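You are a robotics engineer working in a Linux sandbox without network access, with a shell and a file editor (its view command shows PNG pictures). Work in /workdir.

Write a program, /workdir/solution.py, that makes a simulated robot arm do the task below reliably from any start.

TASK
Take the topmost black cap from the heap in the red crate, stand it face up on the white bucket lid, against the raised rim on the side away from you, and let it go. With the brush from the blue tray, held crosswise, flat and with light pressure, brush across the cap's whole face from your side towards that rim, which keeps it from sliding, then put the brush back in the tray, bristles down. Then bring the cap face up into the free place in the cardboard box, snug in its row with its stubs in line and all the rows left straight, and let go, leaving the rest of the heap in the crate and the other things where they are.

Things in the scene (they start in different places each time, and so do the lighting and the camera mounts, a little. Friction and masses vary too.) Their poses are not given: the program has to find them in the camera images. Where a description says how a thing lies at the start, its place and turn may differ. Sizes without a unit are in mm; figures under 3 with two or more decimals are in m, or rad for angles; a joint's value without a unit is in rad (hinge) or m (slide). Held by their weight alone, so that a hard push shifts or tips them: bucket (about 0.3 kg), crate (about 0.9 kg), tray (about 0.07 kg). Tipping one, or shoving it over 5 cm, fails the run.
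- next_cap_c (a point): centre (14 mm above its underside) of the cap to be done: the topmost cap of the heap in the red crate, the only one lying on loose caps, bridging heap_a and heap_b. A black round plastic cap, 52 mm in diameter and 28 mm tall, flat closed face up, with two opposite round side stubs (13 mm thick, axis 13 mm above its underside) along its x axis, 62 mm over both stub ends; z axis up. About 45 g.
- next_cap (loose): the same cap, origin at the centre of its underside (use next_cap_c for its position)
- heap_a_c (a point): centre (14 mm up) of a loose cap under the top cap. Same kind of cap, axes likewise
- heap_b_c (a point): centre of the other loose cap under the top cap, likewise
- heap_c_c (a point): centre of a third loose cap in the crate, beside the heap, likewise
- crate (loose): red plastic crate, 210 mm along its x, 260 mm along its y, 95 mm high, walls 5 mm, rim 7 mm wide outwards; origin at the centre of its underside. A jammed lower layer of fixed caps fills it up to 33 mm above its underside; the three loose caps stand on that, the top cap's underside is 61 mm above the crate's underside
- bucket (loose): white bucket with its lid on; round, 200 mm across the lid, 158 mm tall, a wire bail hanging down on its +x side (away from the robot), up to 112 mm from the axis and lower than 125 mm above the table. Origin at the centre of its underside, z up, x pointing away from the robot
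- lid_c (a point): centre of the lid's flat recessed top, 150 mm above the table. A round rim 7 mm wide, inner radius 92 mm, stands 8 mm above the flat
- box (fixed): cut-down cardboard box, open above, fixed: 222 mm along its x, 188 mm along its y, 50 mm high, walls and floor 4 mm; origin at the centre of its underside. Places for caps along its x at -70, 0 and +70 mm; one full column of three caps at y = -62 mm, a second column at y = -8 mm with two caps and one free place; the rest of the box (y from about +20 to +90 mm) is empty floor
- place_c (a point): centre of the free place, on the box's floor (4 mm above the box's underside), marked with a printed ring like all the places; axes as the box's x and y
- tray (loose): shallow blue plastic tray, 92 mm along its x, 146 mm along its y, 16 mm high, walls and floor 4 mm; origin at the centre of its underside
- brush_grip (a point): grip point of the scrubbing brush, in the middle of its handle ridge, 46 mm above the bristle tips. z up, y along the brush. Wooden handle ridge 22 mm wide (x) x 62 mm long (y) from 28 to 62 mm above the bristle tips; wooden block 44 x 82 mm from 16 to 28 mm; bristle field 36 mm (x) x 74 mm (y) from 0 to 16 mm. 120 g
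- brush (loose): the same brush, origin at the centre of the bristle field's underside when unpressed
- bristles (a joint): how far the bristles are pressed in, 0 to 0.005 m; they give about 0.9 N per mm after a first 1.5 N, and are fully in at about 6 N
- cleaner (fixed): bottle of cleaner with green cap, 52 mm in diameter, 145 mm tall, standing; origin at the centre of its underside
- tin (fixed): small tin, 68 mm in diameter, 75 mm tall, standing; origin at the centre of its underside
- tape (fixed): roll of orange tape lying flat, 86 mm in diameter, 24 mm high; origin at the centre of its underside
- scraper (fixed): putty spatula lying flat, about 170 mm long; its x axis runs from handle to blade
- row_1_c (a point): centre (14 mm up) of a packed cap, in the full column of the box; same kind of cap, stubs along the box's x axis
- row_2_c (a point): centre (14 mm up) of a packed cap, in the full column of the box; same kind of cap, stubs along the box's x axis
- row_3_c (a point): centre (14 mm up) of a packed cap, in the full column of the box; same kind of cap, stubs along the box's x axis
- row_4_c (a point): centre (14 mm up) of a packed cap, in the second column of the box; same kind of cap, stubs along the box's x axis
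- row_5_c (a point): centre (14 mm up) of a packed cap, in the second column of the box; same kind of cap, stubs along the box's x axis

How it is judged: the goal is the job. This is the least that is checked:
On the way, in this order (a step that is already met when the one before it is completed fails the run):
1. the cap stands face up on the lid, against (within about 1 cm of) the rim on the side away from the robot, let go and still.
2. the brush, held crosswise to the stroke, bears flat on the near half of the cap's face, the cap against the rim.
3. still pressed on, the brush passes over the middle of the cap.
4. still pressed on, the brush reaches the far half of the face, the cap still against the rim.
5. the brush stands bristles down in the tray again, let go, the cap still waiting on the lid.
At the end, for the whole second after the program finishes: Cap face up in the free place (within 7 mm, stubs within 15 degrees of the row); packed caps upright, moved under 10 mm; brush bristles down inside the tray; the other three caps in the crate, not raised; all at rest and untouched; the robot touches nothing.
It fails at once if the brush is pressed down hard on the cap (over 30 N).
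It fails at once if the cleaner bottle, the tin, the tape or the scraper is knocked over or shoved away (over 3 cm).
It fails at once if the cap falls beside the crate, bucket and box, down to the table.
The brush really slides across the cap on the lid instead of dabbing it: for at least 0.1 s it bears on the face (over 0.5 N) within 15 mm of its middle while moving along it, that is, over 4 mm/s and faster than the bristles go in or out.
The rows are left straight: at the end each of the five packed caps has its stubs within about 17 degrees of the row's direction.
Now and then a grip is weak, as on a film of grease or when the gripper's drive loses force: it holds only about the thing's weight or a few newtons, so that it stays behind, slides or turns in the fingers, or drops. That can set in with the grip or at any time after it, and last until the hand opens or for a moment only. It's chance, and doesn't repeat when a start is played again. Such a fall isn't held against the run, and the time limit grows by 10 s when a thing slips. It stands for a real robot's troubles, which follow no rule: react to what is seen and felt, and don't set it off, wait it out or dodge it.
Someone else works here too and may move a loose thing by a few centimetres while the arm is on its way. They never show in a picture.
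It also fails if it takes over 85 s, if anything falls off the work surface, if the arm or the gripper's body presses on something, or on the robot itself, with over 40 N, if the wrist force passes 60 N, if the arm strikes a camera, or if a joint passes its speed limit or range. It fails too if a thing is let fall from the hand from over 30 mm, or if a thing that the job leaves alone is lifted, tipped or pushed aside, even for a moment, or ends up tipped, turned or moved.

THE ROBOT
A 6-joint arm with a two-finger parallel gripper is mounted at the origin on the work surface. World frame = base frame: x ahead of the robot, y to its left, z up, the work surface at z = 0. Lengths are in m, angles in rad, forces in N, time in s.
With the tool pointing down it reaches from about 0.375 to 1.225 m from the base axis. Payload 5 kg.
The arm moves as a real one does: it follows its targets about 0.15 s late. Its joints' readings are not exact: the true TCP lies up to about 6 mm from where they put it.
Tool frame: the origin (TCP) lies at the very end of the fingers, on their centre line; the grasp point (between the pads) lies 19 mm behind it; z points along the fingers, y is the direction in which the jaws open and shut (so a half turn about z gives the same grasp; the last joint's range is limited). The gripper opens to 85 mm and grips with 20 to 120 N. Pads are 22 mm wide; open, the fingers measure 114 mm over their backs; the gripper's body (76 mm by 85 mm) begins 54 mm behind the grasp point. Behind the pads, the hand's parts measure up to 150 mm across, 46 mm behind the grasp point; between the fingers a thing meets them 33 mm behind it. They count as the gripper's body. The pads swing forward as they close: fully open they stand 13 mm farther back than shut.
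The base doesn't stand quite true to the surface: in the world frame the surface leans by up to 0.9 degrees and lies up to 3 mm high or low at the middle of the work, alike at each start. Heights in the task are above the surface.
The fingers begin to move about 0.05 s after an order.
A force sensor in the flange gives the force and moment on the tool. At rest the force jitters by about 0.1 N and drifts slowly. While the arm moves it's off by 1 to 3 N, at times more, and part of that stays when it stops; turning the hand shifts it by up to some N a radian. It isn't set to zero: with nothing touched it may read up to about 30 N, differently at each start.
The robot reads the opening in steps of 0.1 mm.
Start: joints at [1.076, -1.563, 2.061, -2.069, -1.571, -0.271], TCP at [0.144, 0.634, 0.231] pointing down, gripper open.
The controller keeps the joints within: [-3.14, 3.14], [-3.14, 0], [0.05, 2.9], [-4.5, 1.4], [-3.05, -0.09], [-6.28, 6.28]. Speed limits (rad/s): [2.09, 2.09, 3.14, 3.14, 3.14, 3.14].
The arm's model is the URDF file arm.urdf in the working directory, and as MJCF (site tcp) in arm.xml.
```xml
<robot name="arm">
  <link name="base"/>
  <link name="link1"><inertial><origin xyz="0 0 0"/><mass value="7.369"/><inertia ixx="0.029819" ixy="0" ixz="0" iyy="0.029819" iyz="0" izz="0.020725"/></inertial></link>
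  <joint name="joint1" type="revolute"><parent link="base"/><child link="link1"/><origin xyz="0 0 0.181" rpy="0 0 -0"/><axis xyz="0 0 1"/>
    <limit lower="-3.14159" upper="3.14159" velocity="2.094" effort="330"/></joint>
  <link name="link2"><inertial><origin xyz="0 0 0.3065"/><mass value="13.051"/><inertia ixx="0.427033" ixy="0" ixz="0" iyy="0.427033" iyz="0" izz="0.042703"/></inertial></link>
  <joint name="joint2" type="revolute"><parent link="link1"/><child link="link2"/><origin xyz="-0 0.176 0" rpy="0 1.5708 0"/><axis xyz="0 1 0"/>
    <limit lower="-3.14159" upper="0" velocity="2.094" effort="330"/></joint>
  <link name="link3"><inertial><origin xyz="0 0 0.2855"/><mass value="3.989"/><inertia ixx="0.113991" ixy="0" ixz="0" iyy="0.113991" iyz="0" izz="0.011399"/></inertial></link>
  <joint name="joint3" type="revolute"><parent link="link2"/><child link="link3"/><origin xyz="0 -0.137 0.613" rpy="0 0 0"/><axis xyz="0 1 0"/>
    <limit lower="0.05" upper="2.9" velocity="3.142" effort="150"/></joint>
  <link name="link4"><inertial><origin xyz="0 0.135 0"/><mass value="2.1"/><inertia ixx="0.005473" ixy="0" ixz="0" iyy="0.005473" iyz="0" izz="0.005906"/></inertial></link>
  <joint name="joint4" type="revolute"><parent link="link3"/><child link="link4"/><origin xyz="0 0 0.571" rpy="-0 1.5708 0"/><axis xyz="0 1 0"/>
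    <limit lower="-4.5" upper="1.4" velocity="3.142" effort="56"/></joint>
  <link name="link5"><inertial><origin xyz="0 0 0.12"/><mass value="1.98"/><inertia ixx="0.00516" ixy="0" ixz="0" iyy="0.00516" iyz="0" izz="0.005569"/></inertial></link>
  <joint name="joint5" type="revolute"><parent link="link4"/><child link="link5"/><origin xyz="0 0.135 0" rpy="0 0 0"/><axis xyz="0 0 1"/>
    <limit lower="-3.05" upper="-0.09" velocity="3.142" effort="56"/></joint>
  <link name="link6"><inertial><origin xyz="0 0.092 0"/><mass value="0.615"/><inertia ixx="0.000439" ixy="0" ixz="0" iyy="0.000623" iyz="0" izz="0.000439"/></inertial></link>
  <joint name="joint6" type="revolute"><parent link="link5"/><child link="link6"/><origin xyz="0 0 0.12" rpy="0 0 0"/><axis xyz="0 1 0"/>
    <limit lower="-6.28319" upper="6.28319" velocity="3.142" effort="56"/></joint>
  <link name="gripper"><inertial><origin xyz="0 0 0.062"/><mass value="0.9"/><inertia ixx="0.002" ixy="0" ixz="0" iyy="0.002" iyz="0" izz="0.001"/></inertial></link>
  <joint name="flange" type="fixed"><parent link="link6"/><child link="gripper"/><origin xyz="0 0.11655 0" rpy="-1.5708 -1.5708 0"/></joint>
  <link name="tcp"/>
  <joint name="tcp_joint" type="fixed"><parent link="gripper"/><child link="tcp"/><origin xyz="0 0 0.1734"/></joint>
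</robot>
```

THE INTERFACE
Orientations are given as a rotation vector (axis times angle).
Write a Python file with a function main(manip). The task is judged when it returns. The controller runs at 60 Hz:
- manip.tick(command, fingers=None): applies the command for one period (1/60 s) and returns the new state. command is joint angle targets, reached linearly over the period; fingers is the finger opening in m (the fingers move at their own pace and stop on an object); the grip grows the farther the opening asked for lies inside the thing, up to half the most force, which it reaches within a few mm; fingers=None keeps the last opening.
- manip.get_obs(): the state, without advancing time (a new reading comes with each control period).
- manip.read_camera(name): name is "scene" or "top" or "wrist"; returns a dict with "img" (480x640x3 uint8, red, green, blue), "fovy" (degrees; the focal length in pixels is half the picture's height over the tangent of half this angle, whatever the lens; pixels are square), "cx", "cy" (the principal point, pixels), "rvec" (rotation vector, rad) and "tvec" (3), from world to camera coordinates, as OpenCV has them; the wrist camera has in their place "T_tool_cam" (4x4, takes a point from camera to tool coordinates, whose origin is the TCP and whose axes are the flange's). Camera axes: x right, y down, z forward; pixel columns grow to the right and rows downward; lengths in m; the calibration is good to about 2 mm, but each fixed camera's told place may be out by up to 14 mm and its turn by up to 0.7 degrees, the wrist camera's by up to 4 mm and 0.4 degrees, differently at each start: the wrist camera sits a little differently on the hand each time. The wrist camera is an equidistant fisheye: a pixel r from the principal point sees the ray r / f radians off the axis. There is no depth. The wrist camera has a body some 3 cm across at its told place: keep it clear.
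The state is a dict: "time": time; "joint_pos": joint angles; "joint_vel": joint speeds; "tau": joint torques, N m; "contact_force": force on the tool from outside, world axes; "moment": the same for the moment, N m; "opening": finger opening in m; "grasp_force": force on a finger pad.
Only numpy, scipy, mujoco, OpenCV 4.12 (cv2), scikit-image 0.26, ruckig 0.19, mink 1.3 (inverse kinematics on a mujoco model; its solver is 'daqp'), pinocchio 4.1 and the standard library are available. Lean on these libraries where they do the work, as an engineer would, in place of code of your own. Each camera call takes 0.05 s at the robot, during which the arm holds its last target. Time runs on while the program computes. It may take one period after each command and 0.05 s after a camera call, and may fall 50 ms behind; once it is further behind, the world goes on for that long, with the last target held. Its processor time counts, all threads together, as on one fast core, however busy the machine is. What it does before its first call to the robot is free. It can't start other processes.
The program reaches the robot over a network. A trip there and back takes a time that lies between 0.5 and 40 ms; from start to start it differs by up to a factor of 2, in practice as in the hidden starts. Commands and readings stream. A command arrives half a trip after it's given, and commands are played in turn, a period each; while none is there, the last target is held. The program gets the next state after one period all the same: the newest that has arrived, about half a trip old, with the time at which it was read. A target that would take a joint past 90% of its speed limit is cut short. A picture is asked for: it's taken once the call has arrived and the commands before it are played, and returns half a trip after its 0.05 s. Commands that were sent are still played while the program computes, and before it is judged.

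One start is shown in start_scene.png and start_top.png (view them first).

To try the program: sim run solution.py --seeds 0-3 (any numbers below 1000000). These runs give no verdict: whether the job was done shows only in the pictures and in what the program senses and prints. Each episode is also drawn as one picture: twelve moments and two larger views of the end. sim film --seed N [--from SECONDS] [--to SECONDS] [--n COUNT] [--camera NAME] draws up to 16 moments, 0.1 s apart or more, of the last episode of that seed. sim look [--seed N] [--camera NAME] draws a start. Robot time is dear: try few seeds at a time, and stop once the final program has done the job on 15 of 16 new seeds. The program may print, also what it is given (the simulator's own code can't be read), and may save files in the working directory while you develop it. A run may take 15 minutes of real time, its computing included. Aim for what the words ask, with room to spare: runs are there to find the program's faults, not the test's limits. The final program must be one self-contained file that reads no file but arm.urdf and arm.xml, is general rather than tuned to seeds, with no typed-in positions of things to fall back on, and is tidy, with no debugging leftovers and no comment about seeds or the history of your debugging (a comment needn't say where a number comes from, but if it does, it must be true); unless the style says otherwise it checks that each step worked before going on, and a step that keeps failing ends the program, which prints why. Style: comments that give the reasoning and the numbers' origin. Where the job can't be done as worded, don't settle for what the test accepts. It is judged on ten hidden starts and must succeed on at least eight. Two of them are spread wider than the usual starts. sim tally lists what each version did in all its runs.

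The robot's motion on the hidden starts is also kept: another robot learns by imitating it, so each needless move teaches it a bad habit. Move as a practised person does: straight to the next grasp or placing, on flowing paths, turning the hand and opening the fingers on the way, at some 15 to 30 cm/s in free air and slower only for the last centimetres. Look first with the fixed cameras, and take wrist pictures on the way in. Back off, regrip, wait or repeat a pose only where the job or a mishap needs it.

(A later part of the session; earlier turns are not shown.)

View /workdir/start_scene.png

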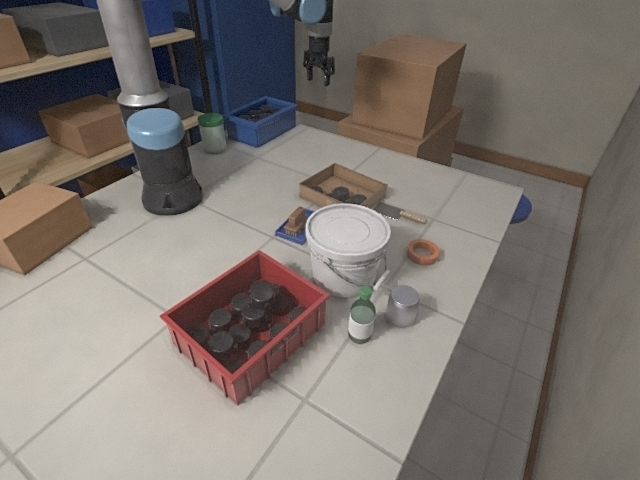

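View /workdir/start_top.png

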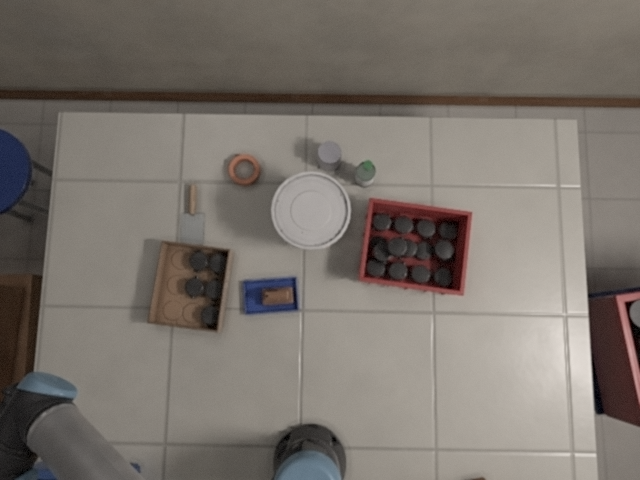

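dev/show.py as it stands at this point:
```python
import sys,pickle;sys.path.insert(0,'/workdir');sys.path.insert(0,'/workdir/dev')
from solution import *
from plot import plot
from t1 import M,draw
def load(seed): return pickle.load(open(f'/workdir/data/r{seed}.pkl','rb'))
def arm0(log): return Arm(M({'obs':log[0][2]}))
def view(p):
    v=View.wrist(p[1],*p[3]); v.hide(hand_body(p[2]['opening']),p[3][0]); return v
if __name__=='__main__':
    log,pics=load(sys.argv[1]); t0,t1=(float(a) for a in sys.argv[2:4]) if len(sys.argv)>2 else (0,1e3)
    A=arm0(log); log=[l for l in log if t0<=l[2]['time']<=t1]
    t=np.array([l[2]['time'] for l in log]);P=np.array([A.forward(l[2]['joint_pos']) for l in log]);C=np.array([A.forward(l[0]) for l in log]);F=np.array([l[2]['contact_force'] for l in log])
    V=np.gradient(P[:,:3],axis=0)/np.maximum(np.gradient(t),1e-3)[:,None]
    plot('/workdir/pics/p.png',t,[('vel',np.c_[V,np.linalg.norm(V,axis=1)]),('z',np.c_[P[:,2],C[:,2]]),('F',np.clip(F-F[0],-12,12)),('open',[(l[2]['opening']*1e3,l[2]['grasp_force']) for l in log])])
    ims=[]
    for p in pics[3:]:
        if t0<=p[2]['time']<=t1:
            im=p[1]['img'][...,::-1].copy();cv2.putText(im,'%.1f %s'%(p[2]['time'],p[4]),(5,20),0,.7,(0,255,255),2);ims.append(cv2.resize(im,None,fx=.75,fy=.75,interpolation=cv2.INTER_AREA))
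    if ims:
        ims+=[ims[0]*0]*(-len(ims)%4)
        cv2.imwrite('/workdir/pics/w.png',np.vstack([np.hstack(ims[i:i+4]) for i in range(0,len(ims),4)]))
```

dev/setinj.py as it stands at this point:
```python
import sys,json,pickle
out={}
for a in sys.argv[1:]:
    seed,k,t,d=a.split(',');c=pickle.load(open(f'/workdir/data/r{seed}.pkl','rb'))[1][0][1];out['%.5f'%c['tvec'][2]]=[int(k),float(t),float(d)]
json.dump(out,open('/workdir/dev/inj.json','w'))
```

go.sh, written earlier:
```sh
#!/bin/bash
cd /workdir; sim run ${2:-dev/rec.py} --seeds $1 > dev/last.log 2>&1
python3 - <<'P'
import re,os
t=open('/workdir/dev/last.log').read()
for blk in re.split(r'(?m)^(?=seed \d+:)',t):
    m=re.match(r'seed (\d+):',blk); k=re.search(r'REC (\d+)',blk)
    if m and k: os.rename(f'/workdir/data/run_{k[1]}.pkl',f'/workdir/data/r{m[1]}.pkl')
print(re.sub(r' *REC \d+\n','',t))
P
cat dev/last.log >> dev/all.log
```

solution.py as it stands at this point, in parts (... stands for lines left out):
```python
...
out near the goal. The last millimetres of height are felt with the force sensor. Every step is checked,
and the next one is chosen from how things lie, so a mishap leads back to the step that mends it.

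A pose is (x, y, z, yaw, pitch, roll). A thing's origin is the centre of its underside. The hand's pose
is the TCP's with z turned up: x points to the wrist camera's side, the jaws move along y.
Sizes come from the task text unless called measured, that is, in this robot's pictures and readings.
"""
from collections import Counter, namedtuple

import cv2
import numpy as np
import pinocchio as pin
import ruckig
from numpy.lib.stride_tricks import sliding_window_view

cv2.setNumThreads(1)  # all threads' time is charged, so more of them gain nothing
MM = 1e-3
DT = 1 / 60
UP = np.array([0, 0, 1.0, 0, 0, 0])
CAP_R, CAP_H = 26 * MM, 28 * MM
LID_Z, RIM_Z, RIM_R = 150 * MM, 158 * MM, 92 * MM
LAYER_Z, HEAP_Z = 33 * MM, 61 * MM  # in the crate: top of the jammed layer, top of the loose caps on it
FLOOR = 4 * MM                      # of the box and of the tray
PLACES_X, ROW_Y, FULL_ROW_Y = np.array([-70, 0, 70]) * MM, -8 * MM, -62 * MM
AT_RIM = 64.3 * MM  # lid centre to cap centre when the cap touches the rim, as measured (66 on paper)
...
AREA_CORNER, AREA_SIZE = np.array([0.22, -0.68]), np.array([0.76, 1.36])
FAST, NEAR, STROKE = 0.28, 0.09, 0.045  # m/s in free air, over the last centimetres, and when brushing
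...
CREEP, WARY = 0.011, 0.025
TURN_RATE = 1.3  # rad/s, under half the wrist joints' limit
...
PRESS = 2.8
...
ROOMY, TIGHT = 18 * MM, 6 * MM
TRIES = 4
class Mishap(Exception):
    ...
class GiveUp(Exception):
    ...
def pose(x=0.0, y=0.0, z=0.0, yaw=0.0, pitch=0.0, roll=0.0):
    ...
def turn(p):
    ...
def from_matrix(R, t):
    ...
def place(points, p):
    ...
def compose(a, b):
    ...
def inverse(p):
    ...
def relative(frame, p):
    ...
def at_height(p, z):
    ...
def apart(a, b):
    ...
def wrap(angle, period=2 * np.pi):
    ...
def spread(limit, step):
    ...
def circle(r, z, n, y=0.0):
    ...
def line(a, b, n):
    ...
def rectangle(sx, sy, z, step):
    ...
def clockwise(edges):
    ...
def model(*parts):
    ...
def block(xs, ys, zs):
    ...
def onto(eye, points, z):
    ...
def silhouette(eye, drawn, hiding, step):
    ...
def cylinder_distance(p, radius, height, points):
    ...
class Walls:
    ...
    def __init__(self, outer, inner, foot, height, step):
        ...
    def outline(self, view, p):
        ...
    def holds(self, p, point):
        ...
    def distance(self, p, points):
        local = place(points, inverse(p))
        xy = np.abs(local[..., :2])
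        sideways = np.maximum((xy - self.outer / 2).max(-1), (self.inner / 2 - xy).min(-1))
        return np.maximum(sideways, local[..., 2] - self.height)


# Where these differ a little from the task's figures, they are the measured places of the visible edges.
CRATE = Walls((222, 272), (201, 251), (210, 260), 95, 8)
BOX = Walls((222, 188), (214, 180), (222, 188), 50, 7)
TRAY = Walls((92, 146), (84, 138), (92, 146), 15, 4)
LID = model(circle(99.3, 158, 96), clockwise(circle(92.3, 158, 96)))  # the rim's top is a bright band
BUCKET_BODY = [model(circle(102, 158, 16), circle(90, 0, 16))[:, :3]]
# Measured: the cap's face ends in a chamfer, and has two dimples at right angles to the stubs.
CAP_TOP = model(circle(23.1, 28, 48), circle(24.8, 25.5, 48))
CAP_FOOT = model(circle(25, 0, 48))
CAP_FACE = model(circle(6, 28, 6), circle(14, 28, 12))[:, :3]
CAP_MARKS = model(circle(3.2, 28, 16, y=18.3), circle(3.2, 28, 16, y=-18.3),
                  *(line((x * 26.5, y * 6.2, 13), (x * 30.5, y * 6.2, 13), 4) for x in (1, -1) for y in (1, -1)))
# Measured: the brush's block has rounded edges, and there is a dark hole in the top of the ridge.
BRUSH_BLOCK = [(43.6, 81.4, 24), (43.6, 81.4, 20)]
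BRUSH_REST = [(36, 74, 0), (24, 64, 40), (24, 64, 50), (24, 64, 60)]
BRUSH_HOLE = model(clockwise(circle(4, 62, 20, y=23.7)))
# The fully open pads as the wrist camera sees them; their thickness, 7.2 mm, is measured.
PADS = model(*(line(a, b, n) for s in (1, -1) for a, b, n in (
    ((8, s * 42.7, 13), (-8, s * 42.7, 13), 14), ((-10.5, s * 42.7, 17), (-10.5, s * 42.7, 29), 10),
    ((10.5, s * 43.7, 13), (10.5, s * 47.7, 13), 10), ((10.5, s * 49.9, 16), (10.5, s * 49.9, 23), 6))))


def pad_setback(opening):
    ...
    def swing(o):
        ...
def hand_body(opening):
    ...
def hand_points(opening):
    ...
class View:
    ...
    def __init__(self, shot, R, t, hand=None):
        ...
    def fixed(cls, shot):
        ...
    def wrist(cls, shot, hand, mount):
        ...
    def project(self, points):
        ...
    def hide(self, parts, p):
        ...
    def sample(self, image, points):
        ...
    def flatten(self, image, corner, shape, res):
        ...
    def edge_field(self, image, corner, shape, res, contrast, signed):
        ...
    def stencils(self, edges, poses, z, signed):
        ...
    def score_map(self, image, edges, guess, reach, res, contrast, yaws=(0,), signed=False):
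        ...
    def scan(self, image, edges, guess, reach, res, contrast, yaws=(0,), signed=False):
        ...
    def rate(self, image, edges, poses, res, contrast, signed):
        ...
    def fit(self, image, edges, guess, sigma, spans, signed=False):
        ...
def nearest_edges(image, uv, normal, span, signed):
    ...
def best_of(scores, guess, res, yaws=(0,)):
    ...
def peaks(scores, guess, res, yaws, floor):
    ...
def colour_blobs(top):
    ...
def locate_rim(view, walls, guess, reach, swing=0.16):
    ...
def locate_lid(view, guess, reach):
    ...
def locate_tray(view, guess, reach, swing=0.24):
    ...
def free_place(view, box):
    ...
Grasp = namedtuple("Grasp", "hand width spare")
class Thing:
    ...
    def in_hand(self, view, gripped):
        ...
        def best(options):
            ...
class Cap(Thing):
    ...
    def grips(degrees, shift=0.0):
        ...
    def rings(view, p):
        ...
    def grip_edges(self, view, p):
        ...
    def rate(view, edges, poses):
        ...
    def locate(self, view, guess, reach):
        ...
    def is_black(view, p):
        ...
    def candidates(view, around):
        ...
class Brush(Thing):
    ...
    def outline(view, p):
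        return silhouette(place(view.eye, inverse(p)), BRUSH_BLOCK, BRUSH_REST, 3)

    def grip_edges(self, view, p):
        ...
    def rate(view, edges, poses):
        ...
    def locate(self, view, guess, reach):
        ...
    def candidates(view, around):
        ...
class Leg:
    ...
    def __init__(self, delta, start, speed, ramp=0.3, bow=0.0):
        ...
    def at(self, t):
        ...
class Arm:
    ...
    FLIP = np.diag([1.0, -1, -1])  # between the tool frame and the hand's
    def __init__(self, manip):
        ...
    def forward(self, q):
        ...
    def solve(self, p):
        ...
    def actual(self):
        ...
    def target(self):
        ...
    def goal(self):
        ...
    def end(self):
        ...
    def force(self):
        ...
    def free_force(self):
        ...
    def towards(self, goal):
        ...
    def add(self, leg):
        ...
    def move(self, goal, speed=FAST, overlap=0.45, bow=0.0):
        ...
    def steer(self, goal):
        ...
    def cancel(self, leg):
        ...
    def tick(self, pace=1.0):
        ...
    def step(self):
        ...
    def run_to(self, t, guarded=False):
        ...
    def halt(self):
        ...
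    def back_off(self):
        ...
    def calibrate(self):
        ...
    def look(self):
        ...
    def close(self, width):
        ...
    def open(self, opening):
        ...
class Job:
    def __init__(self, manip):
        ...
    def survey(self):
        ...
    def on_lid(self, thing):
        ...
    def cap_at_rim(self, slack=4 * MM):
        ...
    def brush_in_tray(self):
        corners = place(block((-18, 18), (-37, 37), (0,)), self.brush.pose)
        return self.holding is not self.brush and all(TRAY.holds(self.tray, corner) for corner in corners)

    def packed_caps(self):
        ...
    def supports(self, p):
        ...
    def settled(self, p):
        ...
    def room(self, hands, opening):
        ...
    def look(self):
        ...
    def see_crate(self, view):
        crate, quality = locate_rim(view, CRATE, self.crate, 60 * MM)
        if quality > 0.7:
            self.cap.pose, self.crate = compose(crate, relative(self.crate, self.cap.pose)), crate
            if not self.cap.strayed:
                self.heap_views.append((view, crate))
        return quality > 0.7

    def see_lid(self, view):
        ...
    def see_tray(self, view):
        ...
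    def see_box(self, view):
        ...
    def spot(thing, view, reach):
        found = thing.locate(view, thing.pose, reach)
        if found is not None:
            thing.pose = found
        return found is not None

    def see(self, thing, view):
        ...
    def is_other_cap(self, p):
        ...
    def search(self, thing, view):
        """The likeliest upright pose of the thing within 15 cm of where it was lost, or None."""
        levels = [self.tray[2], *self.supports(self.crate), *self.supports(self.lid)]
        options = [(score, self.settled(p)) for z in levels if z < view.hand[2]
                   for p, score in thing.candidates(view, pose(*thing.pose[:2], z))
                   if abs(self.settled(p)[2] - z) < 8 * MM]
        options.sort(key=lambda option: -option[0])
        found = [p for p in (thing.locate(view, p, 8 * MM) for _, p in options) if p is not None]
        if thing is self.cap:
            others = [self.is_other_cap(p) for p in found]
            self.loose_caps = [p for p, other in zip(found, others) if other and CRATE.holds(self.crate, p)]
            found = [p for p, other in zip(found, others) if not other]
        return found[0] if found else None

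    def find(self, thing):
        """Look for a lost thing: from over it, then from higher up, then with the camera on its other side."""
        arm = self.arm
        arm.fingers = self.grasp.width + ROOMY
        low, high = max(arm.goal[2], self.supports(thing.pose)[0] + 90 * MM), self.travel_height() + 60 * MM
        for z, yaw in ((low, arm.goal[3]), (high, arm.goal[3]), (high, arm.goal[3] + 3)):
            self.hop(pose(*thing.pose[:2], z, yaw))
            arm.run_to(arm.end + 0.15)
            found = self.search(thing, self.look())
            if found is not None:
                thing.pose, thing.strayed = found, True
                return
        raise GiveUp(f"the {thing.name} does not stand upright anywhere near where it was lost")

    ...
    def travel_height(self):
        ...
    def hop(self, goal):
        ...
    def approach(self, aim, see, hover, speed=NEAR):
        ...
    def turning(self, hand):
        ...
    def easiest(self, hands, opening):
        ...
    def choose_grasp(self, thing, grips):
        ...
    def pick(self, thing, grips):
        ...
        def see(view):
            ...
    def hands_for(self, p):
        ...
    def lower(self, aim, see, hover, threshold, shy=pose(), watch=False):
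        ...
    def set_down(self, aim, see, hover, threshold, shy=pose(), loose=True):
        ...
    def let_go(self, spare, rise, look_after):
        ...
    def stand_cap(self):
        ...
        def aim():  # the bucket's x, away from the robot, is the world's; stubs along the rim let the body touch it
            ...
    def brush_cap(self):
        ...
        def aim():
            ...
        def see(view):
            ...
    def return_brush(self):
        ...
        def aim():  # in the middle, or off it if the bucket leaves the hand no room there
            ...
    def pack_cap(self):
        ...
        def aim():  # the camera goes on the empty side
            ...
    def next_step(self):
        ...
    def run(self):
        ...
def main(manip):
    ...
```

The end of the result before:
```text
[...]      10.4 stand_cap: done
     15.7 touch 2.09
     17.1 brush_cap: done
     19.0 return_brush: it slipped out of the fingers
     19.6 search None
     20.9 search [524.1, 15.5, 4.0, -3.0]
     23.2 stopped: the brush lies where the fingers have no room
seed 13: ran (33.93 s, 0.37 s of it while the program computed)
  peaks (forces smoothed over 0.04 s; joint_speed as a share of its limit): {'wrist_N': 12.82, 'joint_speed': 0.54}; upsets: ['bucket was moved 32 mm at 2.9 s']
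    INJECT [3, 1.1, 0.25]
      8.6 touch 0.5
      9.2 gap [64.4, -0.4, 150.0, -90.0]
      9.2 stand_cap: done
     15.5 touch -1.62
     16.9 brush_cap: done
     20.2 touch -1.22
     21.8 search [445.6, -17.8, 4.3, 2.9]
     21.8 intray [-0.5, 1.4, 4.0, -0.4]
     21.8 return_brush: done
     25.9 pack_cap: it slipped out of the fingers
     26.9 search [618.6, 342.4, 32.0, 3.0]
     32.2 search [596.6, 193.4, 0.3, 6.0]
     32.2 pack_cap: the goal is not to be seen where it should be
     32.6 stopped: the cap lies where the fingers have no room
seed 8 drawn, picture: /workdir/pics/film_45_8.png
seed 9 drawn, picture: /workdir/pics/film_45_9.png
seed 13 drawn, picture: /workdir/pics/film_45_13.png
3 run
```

```bash
cd /workdir && python3 dev/show.py 9 18 25; cp pics/w.png pics/w9.png; python3 dev/show.py 13 20 35; grep -A200 '^seed 13' dev/o.txt | sed -n '/ 20.2 touch/,$p' | grep -v None | cut -c1-100
```

View /workdir/pics/w9.png

View /workdir/pics/w.png

```text
     20.2 touch -1.22
     20.2   . held [-1.0, 0.0, 0.0, 0.0] False
     20.3   . locate_tray [447.3, -19.7, 0.3, 3.1] 0.97
     21.0   . locate_tray [446.2, -19.2, 0.3, 3.3] 1.0
     21.8   . brush [445.6, -17.8, 4.3, 2.9]
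     21.8 search [445.6, -17.8, 4.3, 2.9]
     21.8 intray [-0.5, 1.4, 4.0, -0.4]
     21.8 return_brush: done
     22.7   . locate_lid [602.5, 48.0, -0.8, 0.0] 0.63
     23.2   . locate_lid [602.8, 45.5, -0.1, 0.0] 0.75
     23.3   . cap [666.2, 46.6, 149.9, -90.0]
     25.9 pack_cap: it slipped out of the fingers
     26.9   . cap [486.1, 368.4, 4.0, -6.0]
     26.9   . cap [624.1, 347.9, 4.0, -6.0]
     26.9   . cap [547.1, 305.9, 4.0, -9.0]
     26.9   . cap [615.6, 295.9, 4.0, -12.0]
     26.9   . cap [478.1, 315.9, 4.0, -9.0]
     26.9   . cap [550.1, 303.9, 32.0, 3.0]
     26.9   . cap [618.6, 342.4, 32.0, 3.0]
     26.9   . cap [605.6, 296.9, 32.0, -15.0]
     26.9   . cap [494.6, 360.4, 32.0, 3.0]
     26.9   . cap [485.6, 312.9, 32.0, -6.0]
     26.9   . cap [596.6, 193.9, 0.3, 6.0]
     26.9 search [618.6, 342.4, 32.0, 3.0]
     27.6   . locate_rim [556.1, 366.4, 1.6, -8.5] 0.99
     27.7   . cap [613.6, 347.4, 32.0, -15.0]
     28.1   . locate_rim [556.9, 365.9, 0.9, -8.6] 1.0
     28.2   . cap [610.6, 357.4, 32.0, 9.0]
     29.3   . locate_rim [556.8, 365.7, 1.0, -8.5] 1.0
     29.4   . cap [608.6, 356.9, 32.0, 51.0]
     30.6   . locate_rim [556.3, 365.1, 1.3, -8.6] 0.99
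     30.7   . cap [606.1, 345.4, 32.0, 45.0]
     32.2   . cap [487.1, 366.9, 5.3, -6.0]
     32.2   . cap [547.6, 304.9, 5.3, -9.0]
     32.2   . cap [478.6, 314.4, 5.3, -9.0]
     32.2   . cap [624.1, 346.4, 5.3, -6.0]
     32.2   . cap [498.6, 358.4, 33.3, 9.0]
     32.2   . cap [596.6, 193.4, 0.3, 6.0]
     32.2   . cap [606.1, 342.9, 33.3, 60.0]
     32.2   . cap [615.1, 293.9, 5.3, -12.0]
     32.2   . cap [494.1, 314.4, 33.3, 15.0]
     32.2   . cap [542.6, 306.4, 33.3, -21.0]
     32.2   . cap [596.6, 296.9, 33.3, -18.0]
     32.2 search [596.6, 193.4, 0.3, 6.0]
     32.2 pack_cap: the goal is not to be seen where it should be
     32.6 stopped: the cap lies where the fingers have no room
seed 8 drawn, picture: /workdir/pics/film_45_8.png
seed 9 drawn, picture: /workdir/pics/film_45_9.png
seed 13 drawn, picture: /workdir/pics/film_45_13.png
3 run
```

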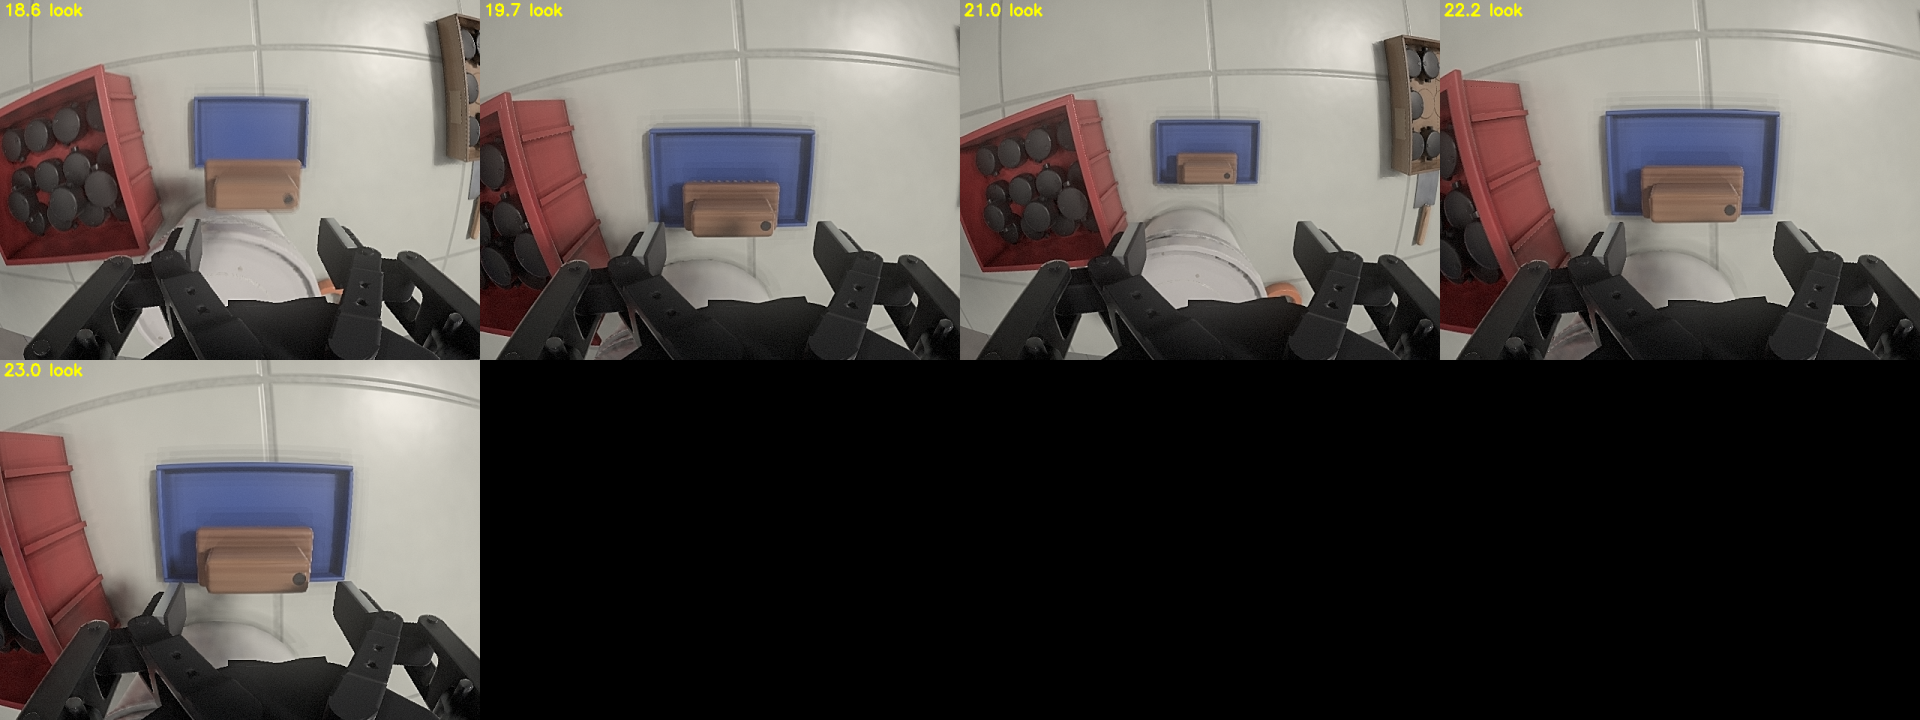

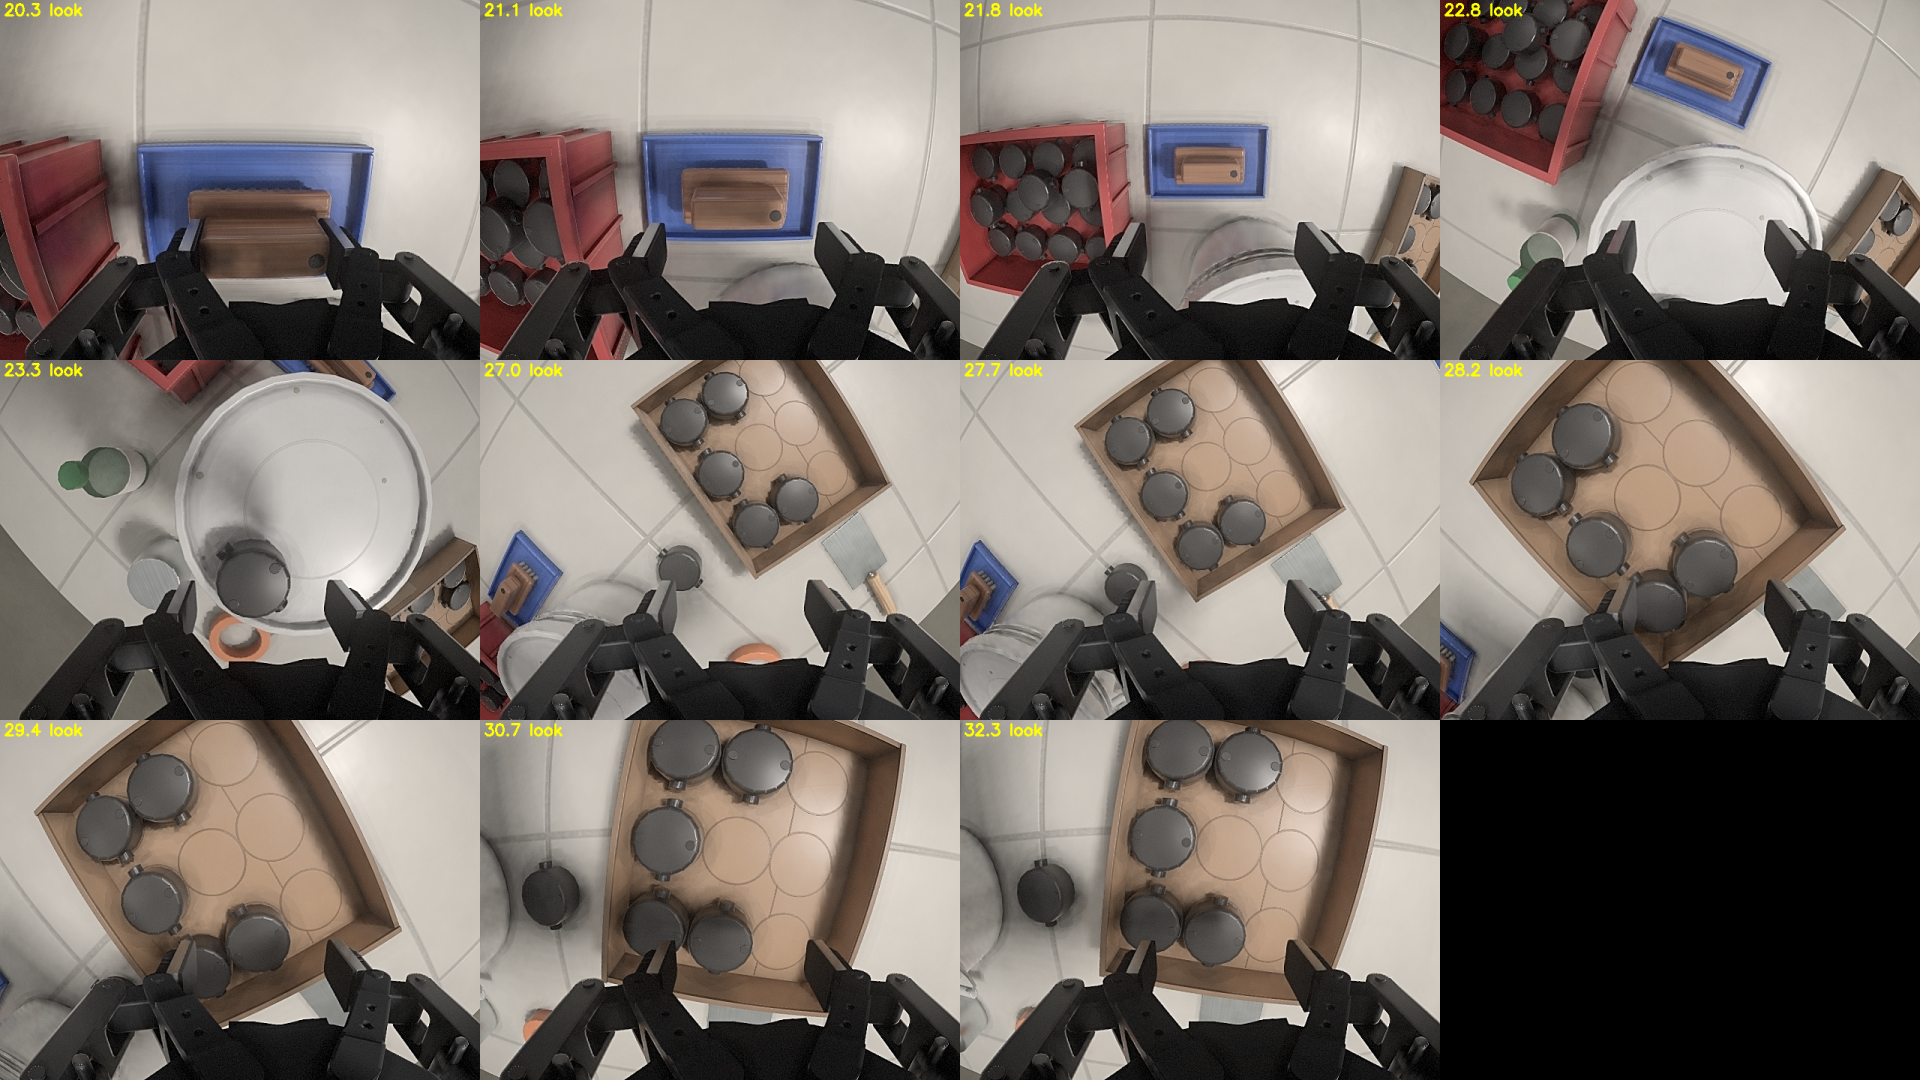

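```bash
cd /workdir && cat > dev/t20.py <<'P'
import sys;sys.path.insert(0,'/workdir/dev')
from show import *
ims=[]
for seed,t,g in ((13,21.1,pose(.4456,-.0178,.0043,.05)),(9,19.7,pose(.524,.0155,.004,-.05)),(9,23.0,pose(.524,.0155,.004,-.05))):
    log,pics=load(seed);p=min(pics[3:],key=lambda p:abs(p[2]['time']-t));v=view(p);B=Brush()
    q,s=v.scan(v.warmth,B.outline(v,g),g,.045,2*MM,5,spread(.4,.1),True);print(q,s)
    for spans in ((6,4),(3,2)):
        q,ql=v.fit(v.warmth,B.outline(v,q),q,pose(.02,.02,0,.2),spans,True);print(q,ql)
    im=cv2.resize(p[1]['img'][...,::-1],None,fx=3,fy=3)
    uv=v.project(place(B.outline(v,q)[:,:3],q))
    for u in uv: cv2.circle(im,tuple((u*3+1).astype(int)),2,(0,255,0),-1)
    c=(uv.mean(0)*3).astype(int);ims.append(im[c[1]-200:c[1]+250,c[0]-300:c[0]+300])
cv2.imwrite('pics/z.png',np.hstack(ims))
log,_=load(8);F=np.array([l[2]['contact_force'] for l in log]);t=np.array([l[2]['time'] for l in log]);d=np.linalg.norm(F-F[0],axis=1);print(t[d>15],d[d>15])
P
python3 dev/t20.py; python3 dev/show.py 8 6 11
```

View /workdir/pics/z.png

```text
[ 0.4456 -0.0198  0.0043  0.05    0.      0.    ] 0.84669393
[ 0.44645728 -0.01934803  0.0043      0.0565571   0.          0.        ] 0.0
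[ 0.44645965 -0.01945118  0.0043      0.05667459  0.          0.        ] 0.0
[ 0.524   0.0155  0.004  -0.05    0.      0.    ] 0.796257
[ 0.52472841  0.01472428  0.004      -0.05353523  0.          0.        ] 0.0
[ 0.52472741  0.01478054  0.004      -0.05191648  0.          0.        ] 0.0
[ 0.526   0.0135  0.004  -0.05    0.      0.    ] 0.8325555
[ 0.52492421  0.01392078  0.004      -0.06320861  0.          0.        ] 0.0
[ 0.52463968  0.01382876  0.004      -0.07165086  0.          0.        ] 0.0
[ 5.25   25.1833 28.8583 28.875  28.8917 28.9083] [33.53375969 31.37966508 45.54419514 39.95697587 37.34392583 43.4697414 ]
```

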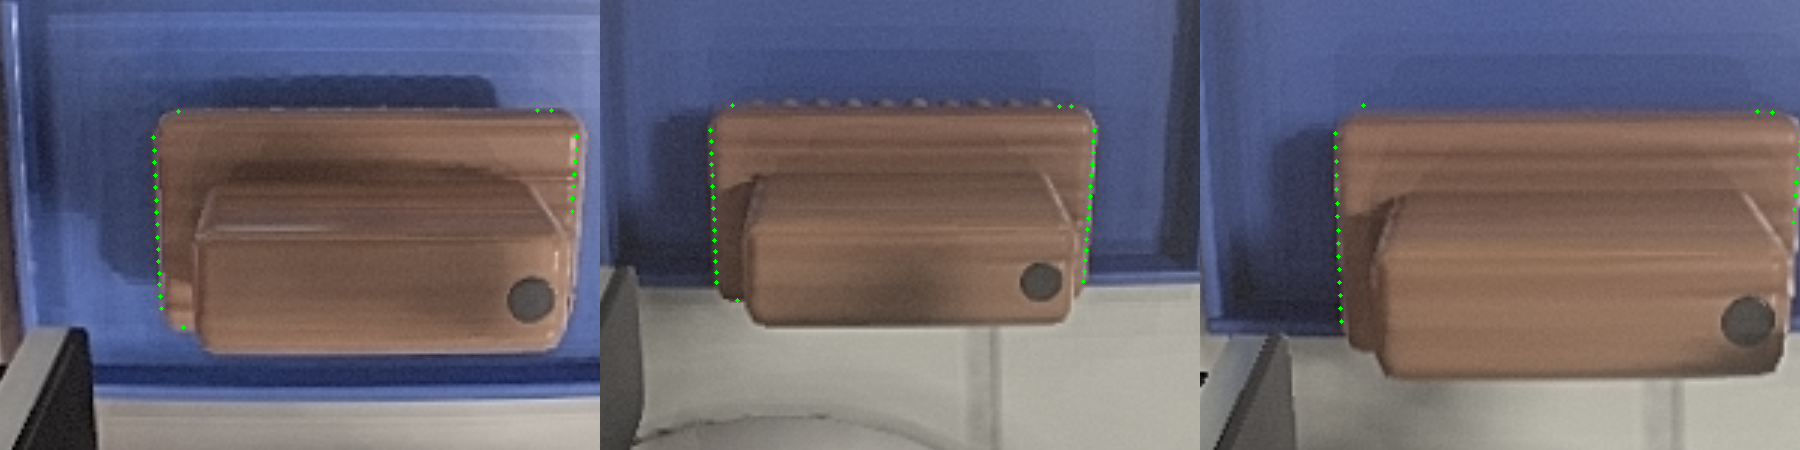

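```bash
cd /workdir && cp solution.py dev/v4.py && python3 - <<'P'
s=open('solution.py').read()
def rep(a,b,n=1):
    global s
    assert s.count(a)==n,(a,s.count(a))
    s=s.replace(a,b)
rep('''BRUSH_BLOCK = [(43.6, 81.4, 24), (43.6, 81.4, 20)]
BRUSH_REST = [(36, 74, 0), (24, 64, 40), (24, 64, 50), (24, 64, 60)]
''','''BRUSH_WOOD = [(43.6, 81.4, 24), (43.6, 81.4, 20), (21.6, 61.6, 60)]
BRUSH_REST = [(30, 70, 0), (22, 62, 40), (22, 62, 50)]  # bristles and the ridge's flanks only hide edges
''')
rep("the brush's block has rounded edges","the brush's wood has rounded edges")
s=s.replace("BRUSH_BLOCK","BRUSH_WOOD")
rep('''        corners = place(block((-18, 18), (-37, 37), (0,)), self.brush.pose)
''','''        corners = place(block((-15, 15), (-34, 34), (0,)), self.brush.pose)  # of the bristles, less 3 mm of error
''')
rep('''        levels = [self.tray[2], *self''','''        for p, see in ((self.crate, self.see_crate), (self.box, self.see_box),
                       (self.lid, self.see_lid), (self.tray, self.see_tray)):
            if apart(p, view.hand) < 0.2:  # it may lie in or on any of these
                see(view)
        levels = [self.tray[2], *self''')
open('solution.py','w').write(s)
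P
python3 dev/t20.py | head -9; cat > dev/t21.py <<'P'
import sys;sys.path.insert(0,'/workdir/dev')
from show import *
import v4
for seed in (0,1,2,3,7,8,9,10,11,12,13,14):
    log,pics=load(seed)
    top=View.fixed(pics[0][1]);c,b,t=colour_blobs(top);t,_=locate_tray(top,t,.03,.64)
    print(seed,'top',*[None if r is None else np.round(r[:4]*[1e3,1e3,1e3,57.3],1) for r in (K().locate(top,t+UP*FLOOR,.04) for K in (v4.Brush,Brush))])
    for p in pics[3:]:
        if p[3] is None or not isinstance(p[3],tuple): continue
        if apart(p[3][0],t)<.1:
            v=view(p);tt,q=locate_tray(v,t,.06)
            o=p[2]['opening']
            if p[2]['grasp_force']>20:
                g=inverse(pose(0,0,38*MM,np.pi/2) if o<.04 else pose(0,0,38*MM-pad_setback(.062)))
                out=[]
                for K in (v4.Brush,Brush):
                    r=max((K().in_hand(v,g+pose(yaw=a)) for a in (0,)),key=lambda r:not r[1]);out+=[np.round((r[0]-g)*[1e3,1e3,1e3,57.3,57.3,57.3],1),r[1]]
                print('   held %.1f'%p[2]['time'],*out)
            else: print('   %.1f'%p[2]['time'],*[None if r is None else np.round(r[:4]*[1e3,1e3,1e3,57.3],1) for r in (K().locate(v,tt+UP*FLOOR,.045) for K in (v4.Brush,Brush))])
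P
python3 dev/t21.py
```

```text
[ 0.4456 -0.0178  0.0043  0.05    0.      0.    ] 0.8681347
[ 0.44635994 -0.01834284  0.0043      0.05455331  0.          0.        ] 0.8148148148148148
[ 0.44632864 -0.01802798  0.0043      0.05368958  0.          0.        ] 0.8148148148148148
[ 0.524   0.0155  0.004  -0.05    0.      0.    ] 0.7716338
[ 0.52406257  0.01477858  0.004      -0.05310012  0.          0.        ] 0.8888888888888888
[ 0.52411323  0.01480922  0.004      -0.05249313  0.          0.        ] 0.9753086419753086
[ 0.524   0.0135  0.004  -0.05    0.      0.    ] 0.78994036
[ 0.52515545  0.01432602  0.004      -0.05375316  0.          0.        ] 0.7160493827160493
[ 0.52520732  0.01427298  0.004      -0.05563262  0.          0.        ] 0.8
0 top [498.9  91.5   4.  -10.4] [498.9  91.5   4.  -10.4]
   10.9 [488.8  94.    4.   -9.3] [488.8  94.1   4.   -9.4]
   11.4 [491.7  93.7   4.   -9.1] [491.7  93.8   4.   -9. ]
   held 18.6 [0. 0. 0. 0. 0. 0.] False [0. 0. 0. 0. 0. 0.] False
   held 19.2 [0. 0. 0. 0. 0. 0.] False [0. 0. 0. 0. 0. 0.] False
   held 20.4 [0. 0. 0. 0. 0. 0.] False [0. 0. 0. 0. 0. 0.] False
   21.0 [490.9  81.3   4.   -4. ] [491.   81.4   4.   -4. ]
1 top [411.4 141.    4.   -5.8] [411.4 141.    4.   -5.8]
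   10.6 [424.6 123.5   4.   -5.1] [424.6 123.5   4.   -5.1]
   11.1 [424.9 122.6   4.   -5. ] [424.9 122.5   4.   -5. ]
   held 19.1 [-0.5 -0.5  0.   0.   0.   0. ] False [-0.5 -0.5  0.   0.   0.   0. ] False
   held 19.6 [ 0.  -0.5  0.   0.   0.   0. ] False [ 0.  -0.5  0.   0.   0.   0. ] False
   held 20.8 [-0.5 -0.5  0.   0.   0.   0. ] False [-0.5 -0.5  0.   0.   0.   0. ] False
   21.3 [418.8 109.1   4.   -4.8] [418.8 109.1   4.   -4.8]
2 top [ 562.3 -117.1    4.    -2.7] [ 562.3 -117.1    4.    -2.7]
   14.1 [ 551.4 -120.9    4.    -1.1] [ 551.4 -120.7    4.    -1.2]
   14.5 [ 551.3 -118.7    4.    -1.5] [ 551.3 -118.7    4.    -1.5]
   held 16.8 [1.5 0.  0.  0.  0.  0. ] False [1.5 0.  0.  0.  0.  0. ] False
   held 20.8 [-0.5  0.   0.   0.   0.   0. ] False [-0.5  0.   0.   0.   0.   0. ] False
   held 21.4 [ 0.5 -0.5  0.   0.   0.   0. ] False [ 0.5 -0.5  0.   0.   0.   0. ] False
   held 22.1 [-1.  0.  0.  0.  0.  0.] False [-1.  0.  0.  0.  0.  0.] False
   held 23.2 [-1.  0.  0.  0.  0.  0.] False [-1.  0.  0.  0.  0.  0.] False
   held 23.9 [-1.  0.  0.  0.  0.  0.] False [-1.  0.  0.  0.  0.  0.] False
   held 25.0 [-1.  0.  0.  0.  0.  0.] False [-1.  0.  0.  0.  0.  0.] False
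   held 25.7 [-1.  0.  0.  0.  0.  0.] False [-1.  0.  0.  0.  0.  0.] False
   held 26.8 [-1.  0.  0.  0.  0.  0.] False [-1.  0.  0.  0.  0.  0.] False
   held 27.5 [0.5 0.  0.  0.  0.  0. ] False [0.5 0.  0.  0.  0.  0. ] False
3 top [447.9 -57.1   4.   -2.6] [447.9 -57.1   4.   -2.6]
   10.6 [448.3 -42.3   4.   -2.2] [448.3 -42.3   4.   -2.2]
   11.0 [448.7 -42.2   4.   -2. ] [448.7 -42.2   4.   -1.9]
   held 18.1 [0. 0. 0. 0. 0. 0.] False [0. 0. 0. 0. 0. 0.] False
   held 18.6 [0. 0. 0. 0. 0. 0.] False [0. 0. 0. 0. 0. 0.] False
   held 19.4 [0. 0. 0. 0. 0. 0.] False [0. 0. 0. 0. 0. 0.] False
   held 20.5 [0. 0. 0. 0. 0. 0.] False [0. 0. 0. 0. 0. 0.] False
   held 21.3 [0. 0. 0. 0. 0. 0.] False [0. 0. 0. 0. 0. 0.] False
   held 22.4 [0. 0. 0. 0. 0. 0.] False [0. 0. 0. 0. 0. 0.] False
   held 23.1 [0. 0. 0. 0. 0. 0.] False [0. 0. 0. 0. 0. 0.] False
   held 24.2 [0. 0. 0. 0. 0. 0.] False [0. 0. 0. 0. 0. 0.] False
   held 25.0 [0. 0. 0. 0. 0. 0.] False [0. 0. 0. 0. 0. 0.] False
7 top [430.   -3.6   4.   -3.7] [430.   -3.6   4.   -3.7]
   10.7 [428.5   2.8   4.   -2.8] [428.5   2.9   4.   -2.8]
   11.2 [430.5   3.    4.   -2.8] [430.5   3.    4.   -2.8]
   15.8 [443.1 -15.9   4.   -4.2] [443.2 -15.5   4.   -4.1]
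   16.2 None None
   16.9 None None
   17.6 None None
   19.0 None None
   20.4 None None
   23.5 None None
8 top [446.   43.9   4.   -2.8] [446.   43.9   4.   -2.8]
   11.9 [443.4  55.2   4.   -1.9] [443.4  55.4   4.   -1.9]
   12.4 [446.   55.3   4.   -1.4] [446.1  55.4   4.   -1.5]
   held 19.9 [-0.5  0.   0.   0.   0.   0. ] False [-0.5  0.   0.   0.   0.   0. ] False
   held 20.4 [-0.5  0.   0.   0.   0.   0. ] False [-0.5  0.   0.   0.   0.   0. ] False
   held 20.9 [-0.5  0.   0.   0.   0.   0. ] False [-0.5  0.   0.   0.   0.   0. ] False
   held 21.8 [-0.5  0.   0.   0.   0.   0. ] False [-0.5  0.   0.   0.   0.   0. ] False
   22.6 [451.3  50.7   4.    3.1] [451.3  50.6   4.    3.1]
9 top [518.2   3.1   4.   -7.8] [518.2   3.1   4.   -7.8]
   11.5 [503.6   0.7   4.   -6.2] [503.6   0.7   4.   -6.2]
   12.0 [ 5.047e+02  4.000e-01  4.000e+00 -6.600e+00] [ 5.045e+02  5.000e-01  4.000e+00 -6.500e+00]
   held 14.3 [-1.  -0.5  0.   0.   0.   0. ] False [-0.5 -0.5  0.   0.   0.   0. ] False
   18.6 None None
   19.7 None [524.1  14.8   4.   -3. ]
   21.0 [524.1  15.5   4.   -3. ] [524.   15.5   4.   -2.8]
   22.2 None [523.8  14.4   4.   -3.1]
   23.0 None [525.2  14.3   4.   -3.3]
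10 top [411.2 127.2   4.    3. ] [411.2 127.2   4.    3. ]
   14.4 [414.4 125.6   4.    4.6] [414.4 125.7   4.    4.5]
   14.9 [414.5 125.3   4.    4.5] [414.4 125.3   4.    4.5]
   held 22.6 [ 0.  -0.5  0.   0.   0.   0. ] False [ 0.  -0.5  0.   0.   0.   0. ] False
   held 23.1 [ 0.  -0.5  0.   0.   0.   0. ] False [ 0.  -0.5  0.   0.   0.   0. ] False
   held 24.4 [ 0.  -0.5  0.   0.   0.   0. ] False [ 0.  -0.5  0.   0.   0.   0. ] False
   25.0 [415.8 116.    4.    5.4] [415.8 116.    4.    5.4]
11 top [423.3  42.8   4.   -7.5] [423.3  42.8   4.   -7.5]
   16.2 [441.   46.3   4.   -7.2] [441.   46.4   4.   -7.1]
   16.6 [443.3  47.2   4.   -7.1] [443.3  47.2   4.   -7.1]
   held 24.0 [-1.  0.  0.  0.  0.  0.] False [-1.  0.  0.  0.  0.  0.] False
   held 24.6 [-0.5  0.   0.   0.   0.   0. ] False [-0.5  0.   0.   0.   0.   0. ] False
   held 25.9 [-0.5  0.   0.   0.   0.   0. ] False [-0.5  0.   0.   0.   0.   0. ] False
   26.4 [445.8  62.7   4.   -1.3] [445.8  62.7   4.   -1.2]
12 top [444.3 -43.2   4.   -5.1] [444.3 -43.2   4.   -5.1]
   11.2 [444.7 -51.    4.   -4.2] [444.7 -50.9   4.   -4.2]
   11.7 [445.1 -50.8   4.   -4.2] [445.2 -50.8   4.   -4.2]
   14.2 [444.5 -50.7   4.   -4.3] [444.5 -50.6   4.   -4.3]
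   14.8 [444.4 -50.5   4.   -4.3] [444.3 -50.6   4.   -4.3]
   15.3 [444.7 -50.8   4.   -4.3] [444.7 -50.8   4.   -4.3]
   held 22.9 [-0.5  0.   0.   0.   0.   0. ] False [-0.5  0.   0.   0.   0.   0. ] False
   held 23.5 [-0.5  0.   0.   0.   0.   0. ] False [-0.5  0.   0.   0.   0.   0. ] False
   held 24.8 [-0.5  0.   0.   0.   0.   0. ] False [-0.5  0.   0.   0.   0.   0. ] False
   25.3 [ 4.414e+02 -6.110e+01  4.000e+00  4.000e-01] [ 4.414e+02 -6.110e+01  4.000e+00  4.000e-01]
13 top [453.9  -9.9   4.   -3.2] [453.9  -9.9   4.   -3.2]
   10.9 [439.4 -17.3   4.   -2.2] [439.4 -17.3   4.   -2.2]
   11.4 [440.  -17.6   4.   -2.9] [439.8 -17.6   4.   -2.9]
   held 13.8 [-1.5  0.   0.   0.   0.   0. ] False [-1.5  0.   0.   0.   0.   0. ] False
   held 18.4 [-1.5  0.   0.   0.   0.   0. ] False [-1.5  0.   0.   0.   0.   0. ] False
   held 18.9 [-1.  0.  0.  0.  0.  0.] False [-0.5  0.   0.   0.   0.   0. ] False
   held 19.4 [-1.  0.  0.  0.  0.  0.] False [-1.  0.  0.  0.  0.  0.] False
   held 20.3 [-1.  0.  0.  0.  0.  0.] False [-1.  0.  0.  0.  0.  0.] False
   21.1 None [446.5 -19.2   4.    3.1]
   21.8 [445.6 -17.8   4.    2.8] [445.7 -17.8   4.    3. ]
14 top [491.3  -5.6   4.    4. ] [491.3  -5.6   4.    4. ]
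   16.2 [495.6 -13.    4.    4.5] [495.6 -12.9   4.    4.4]
   16.6 [496.  -13.4   4.    4.5] [496.  -13.3   4.    4.6]
   held 23.8 [0. 0. 0. 0. 0. 0.] False [0. 0. 0. 0. 0. 0.] False
   held 24.3 [0. 0. 0. 0. 0. 0.] False [0. 0. 0. 0. 0. 0.] False
   held 24.8 [0. 0. 0. 0. 0. 0.] False [0. 0. 0. 0. 0. 0.] False
   held 25.5 [0. 0. 0. 0. 0. 0.] False [0. 0. 0. 0. 0. 0.] False
   26.1 [500.9 -31.9   4.    4.9] [500.9 -31.9   4.    4.9]
```

```bash
cd /workdir && python3 - <<'P'
s=open('solution.py').read()
def rep(a,b,n=1):
    global s
    assert s.count(a)==n,(a,s.count(a))
    s=s.replace(a,b)
rep("from collections import Counter, namedtuple\n","from collections import Counter, namedtuple\nfrom copy import deepcopy\n")
rep("                see(view)\n        levels","                see(deepcopy(view))  # a copy, as they may mask parts of it\n        levels")
rep('''            self.cap.pose, self.crate = compose(crate, relative(self.crate, self.cap.pose)), crate
''','''            if CRATE.holds(self.crate, self.cap.pose):
                self.cap.pose = compose(crate, relative(self.crate, self.cap.pose))
            self.crate = crate
''')
rep("        arm.fingers = self.grasp.width + ROOMY\n","        arm.fingers, thing.strayed = self.grasp.width + ROOMY, True\n")
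rep("thing.pose, thing.strayed = found, True","thing.pose = found")
open('solution.py','w').write(s)
P
python3 dev/setinj.py 11,3,1.1,0.25 9,2,5.4,0.3 && dev/go.sh 9,11 dev/inj.py > dev/o.txt; grep -v -E '  \. |printed' dev/o.txt | cut -c1-200
```

```text
seed 9: ran (25.06 s, 0.23 s of it while the program computed)
  peaks (forces smoothed over 0.04 s; joint_speed as a share of its limit): {'wrist_N': 20.95, 'joint_speed': 0.41}; upsets: ['bucket was moved 22 mm at 7.6 s']
    INJECT [2, 5.4, 0.3]
      7.8 stand_cap: the goal has moved
      9.7 touch 1.12
     10.4 gap [65.3, -1.2, 150.0, 88.3]
     10.4 stand_cap: done
     16.0 touch -0.98
     17.4 brush_cap: done
     19.0 return_brush: it slipped out of the fingers
     20.0 search None
     21.1 search None
     23.7 stopped: the goal is out of the arm's reach
seed 11: ran (42.48 s, 0.49 s of it while the program computed)
  peaks (forces smoothed over 0.04 s; joint_speed as a share of its limit): {'wrist_N': 14.49, 'joint_speed': 0.51}
    INJECT [3, 1.1, 0.25]
      9.5 touch 0.17
     10.1 gap [64.1, 1.2, 150.0, -90.0]
     10.1 stand_cap: done
     16.4 touch -1.46
     17.8 brush_cap: done
     21.2 touch -0.75
     22.2 intray [0.3, -0.4, 4.0, 0.4]
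     22.2 return_brush: done
     26.4 pack_cap: it slipped out of the fingers
     27.4 search [552.1, 227.1, -0.9, 9.0]
     34.9 touch 3.15
     36.6 search None
     37.9 search None
     41.0 search None
     41.0 stopped: the cap does not stand upright anywhere near where it was lost
seed 9 drawn, picture: /workdir/pics/film_47_9.png
seed 11 drawn, picture: /workdir/pics/film_47_11.png
2 run
```

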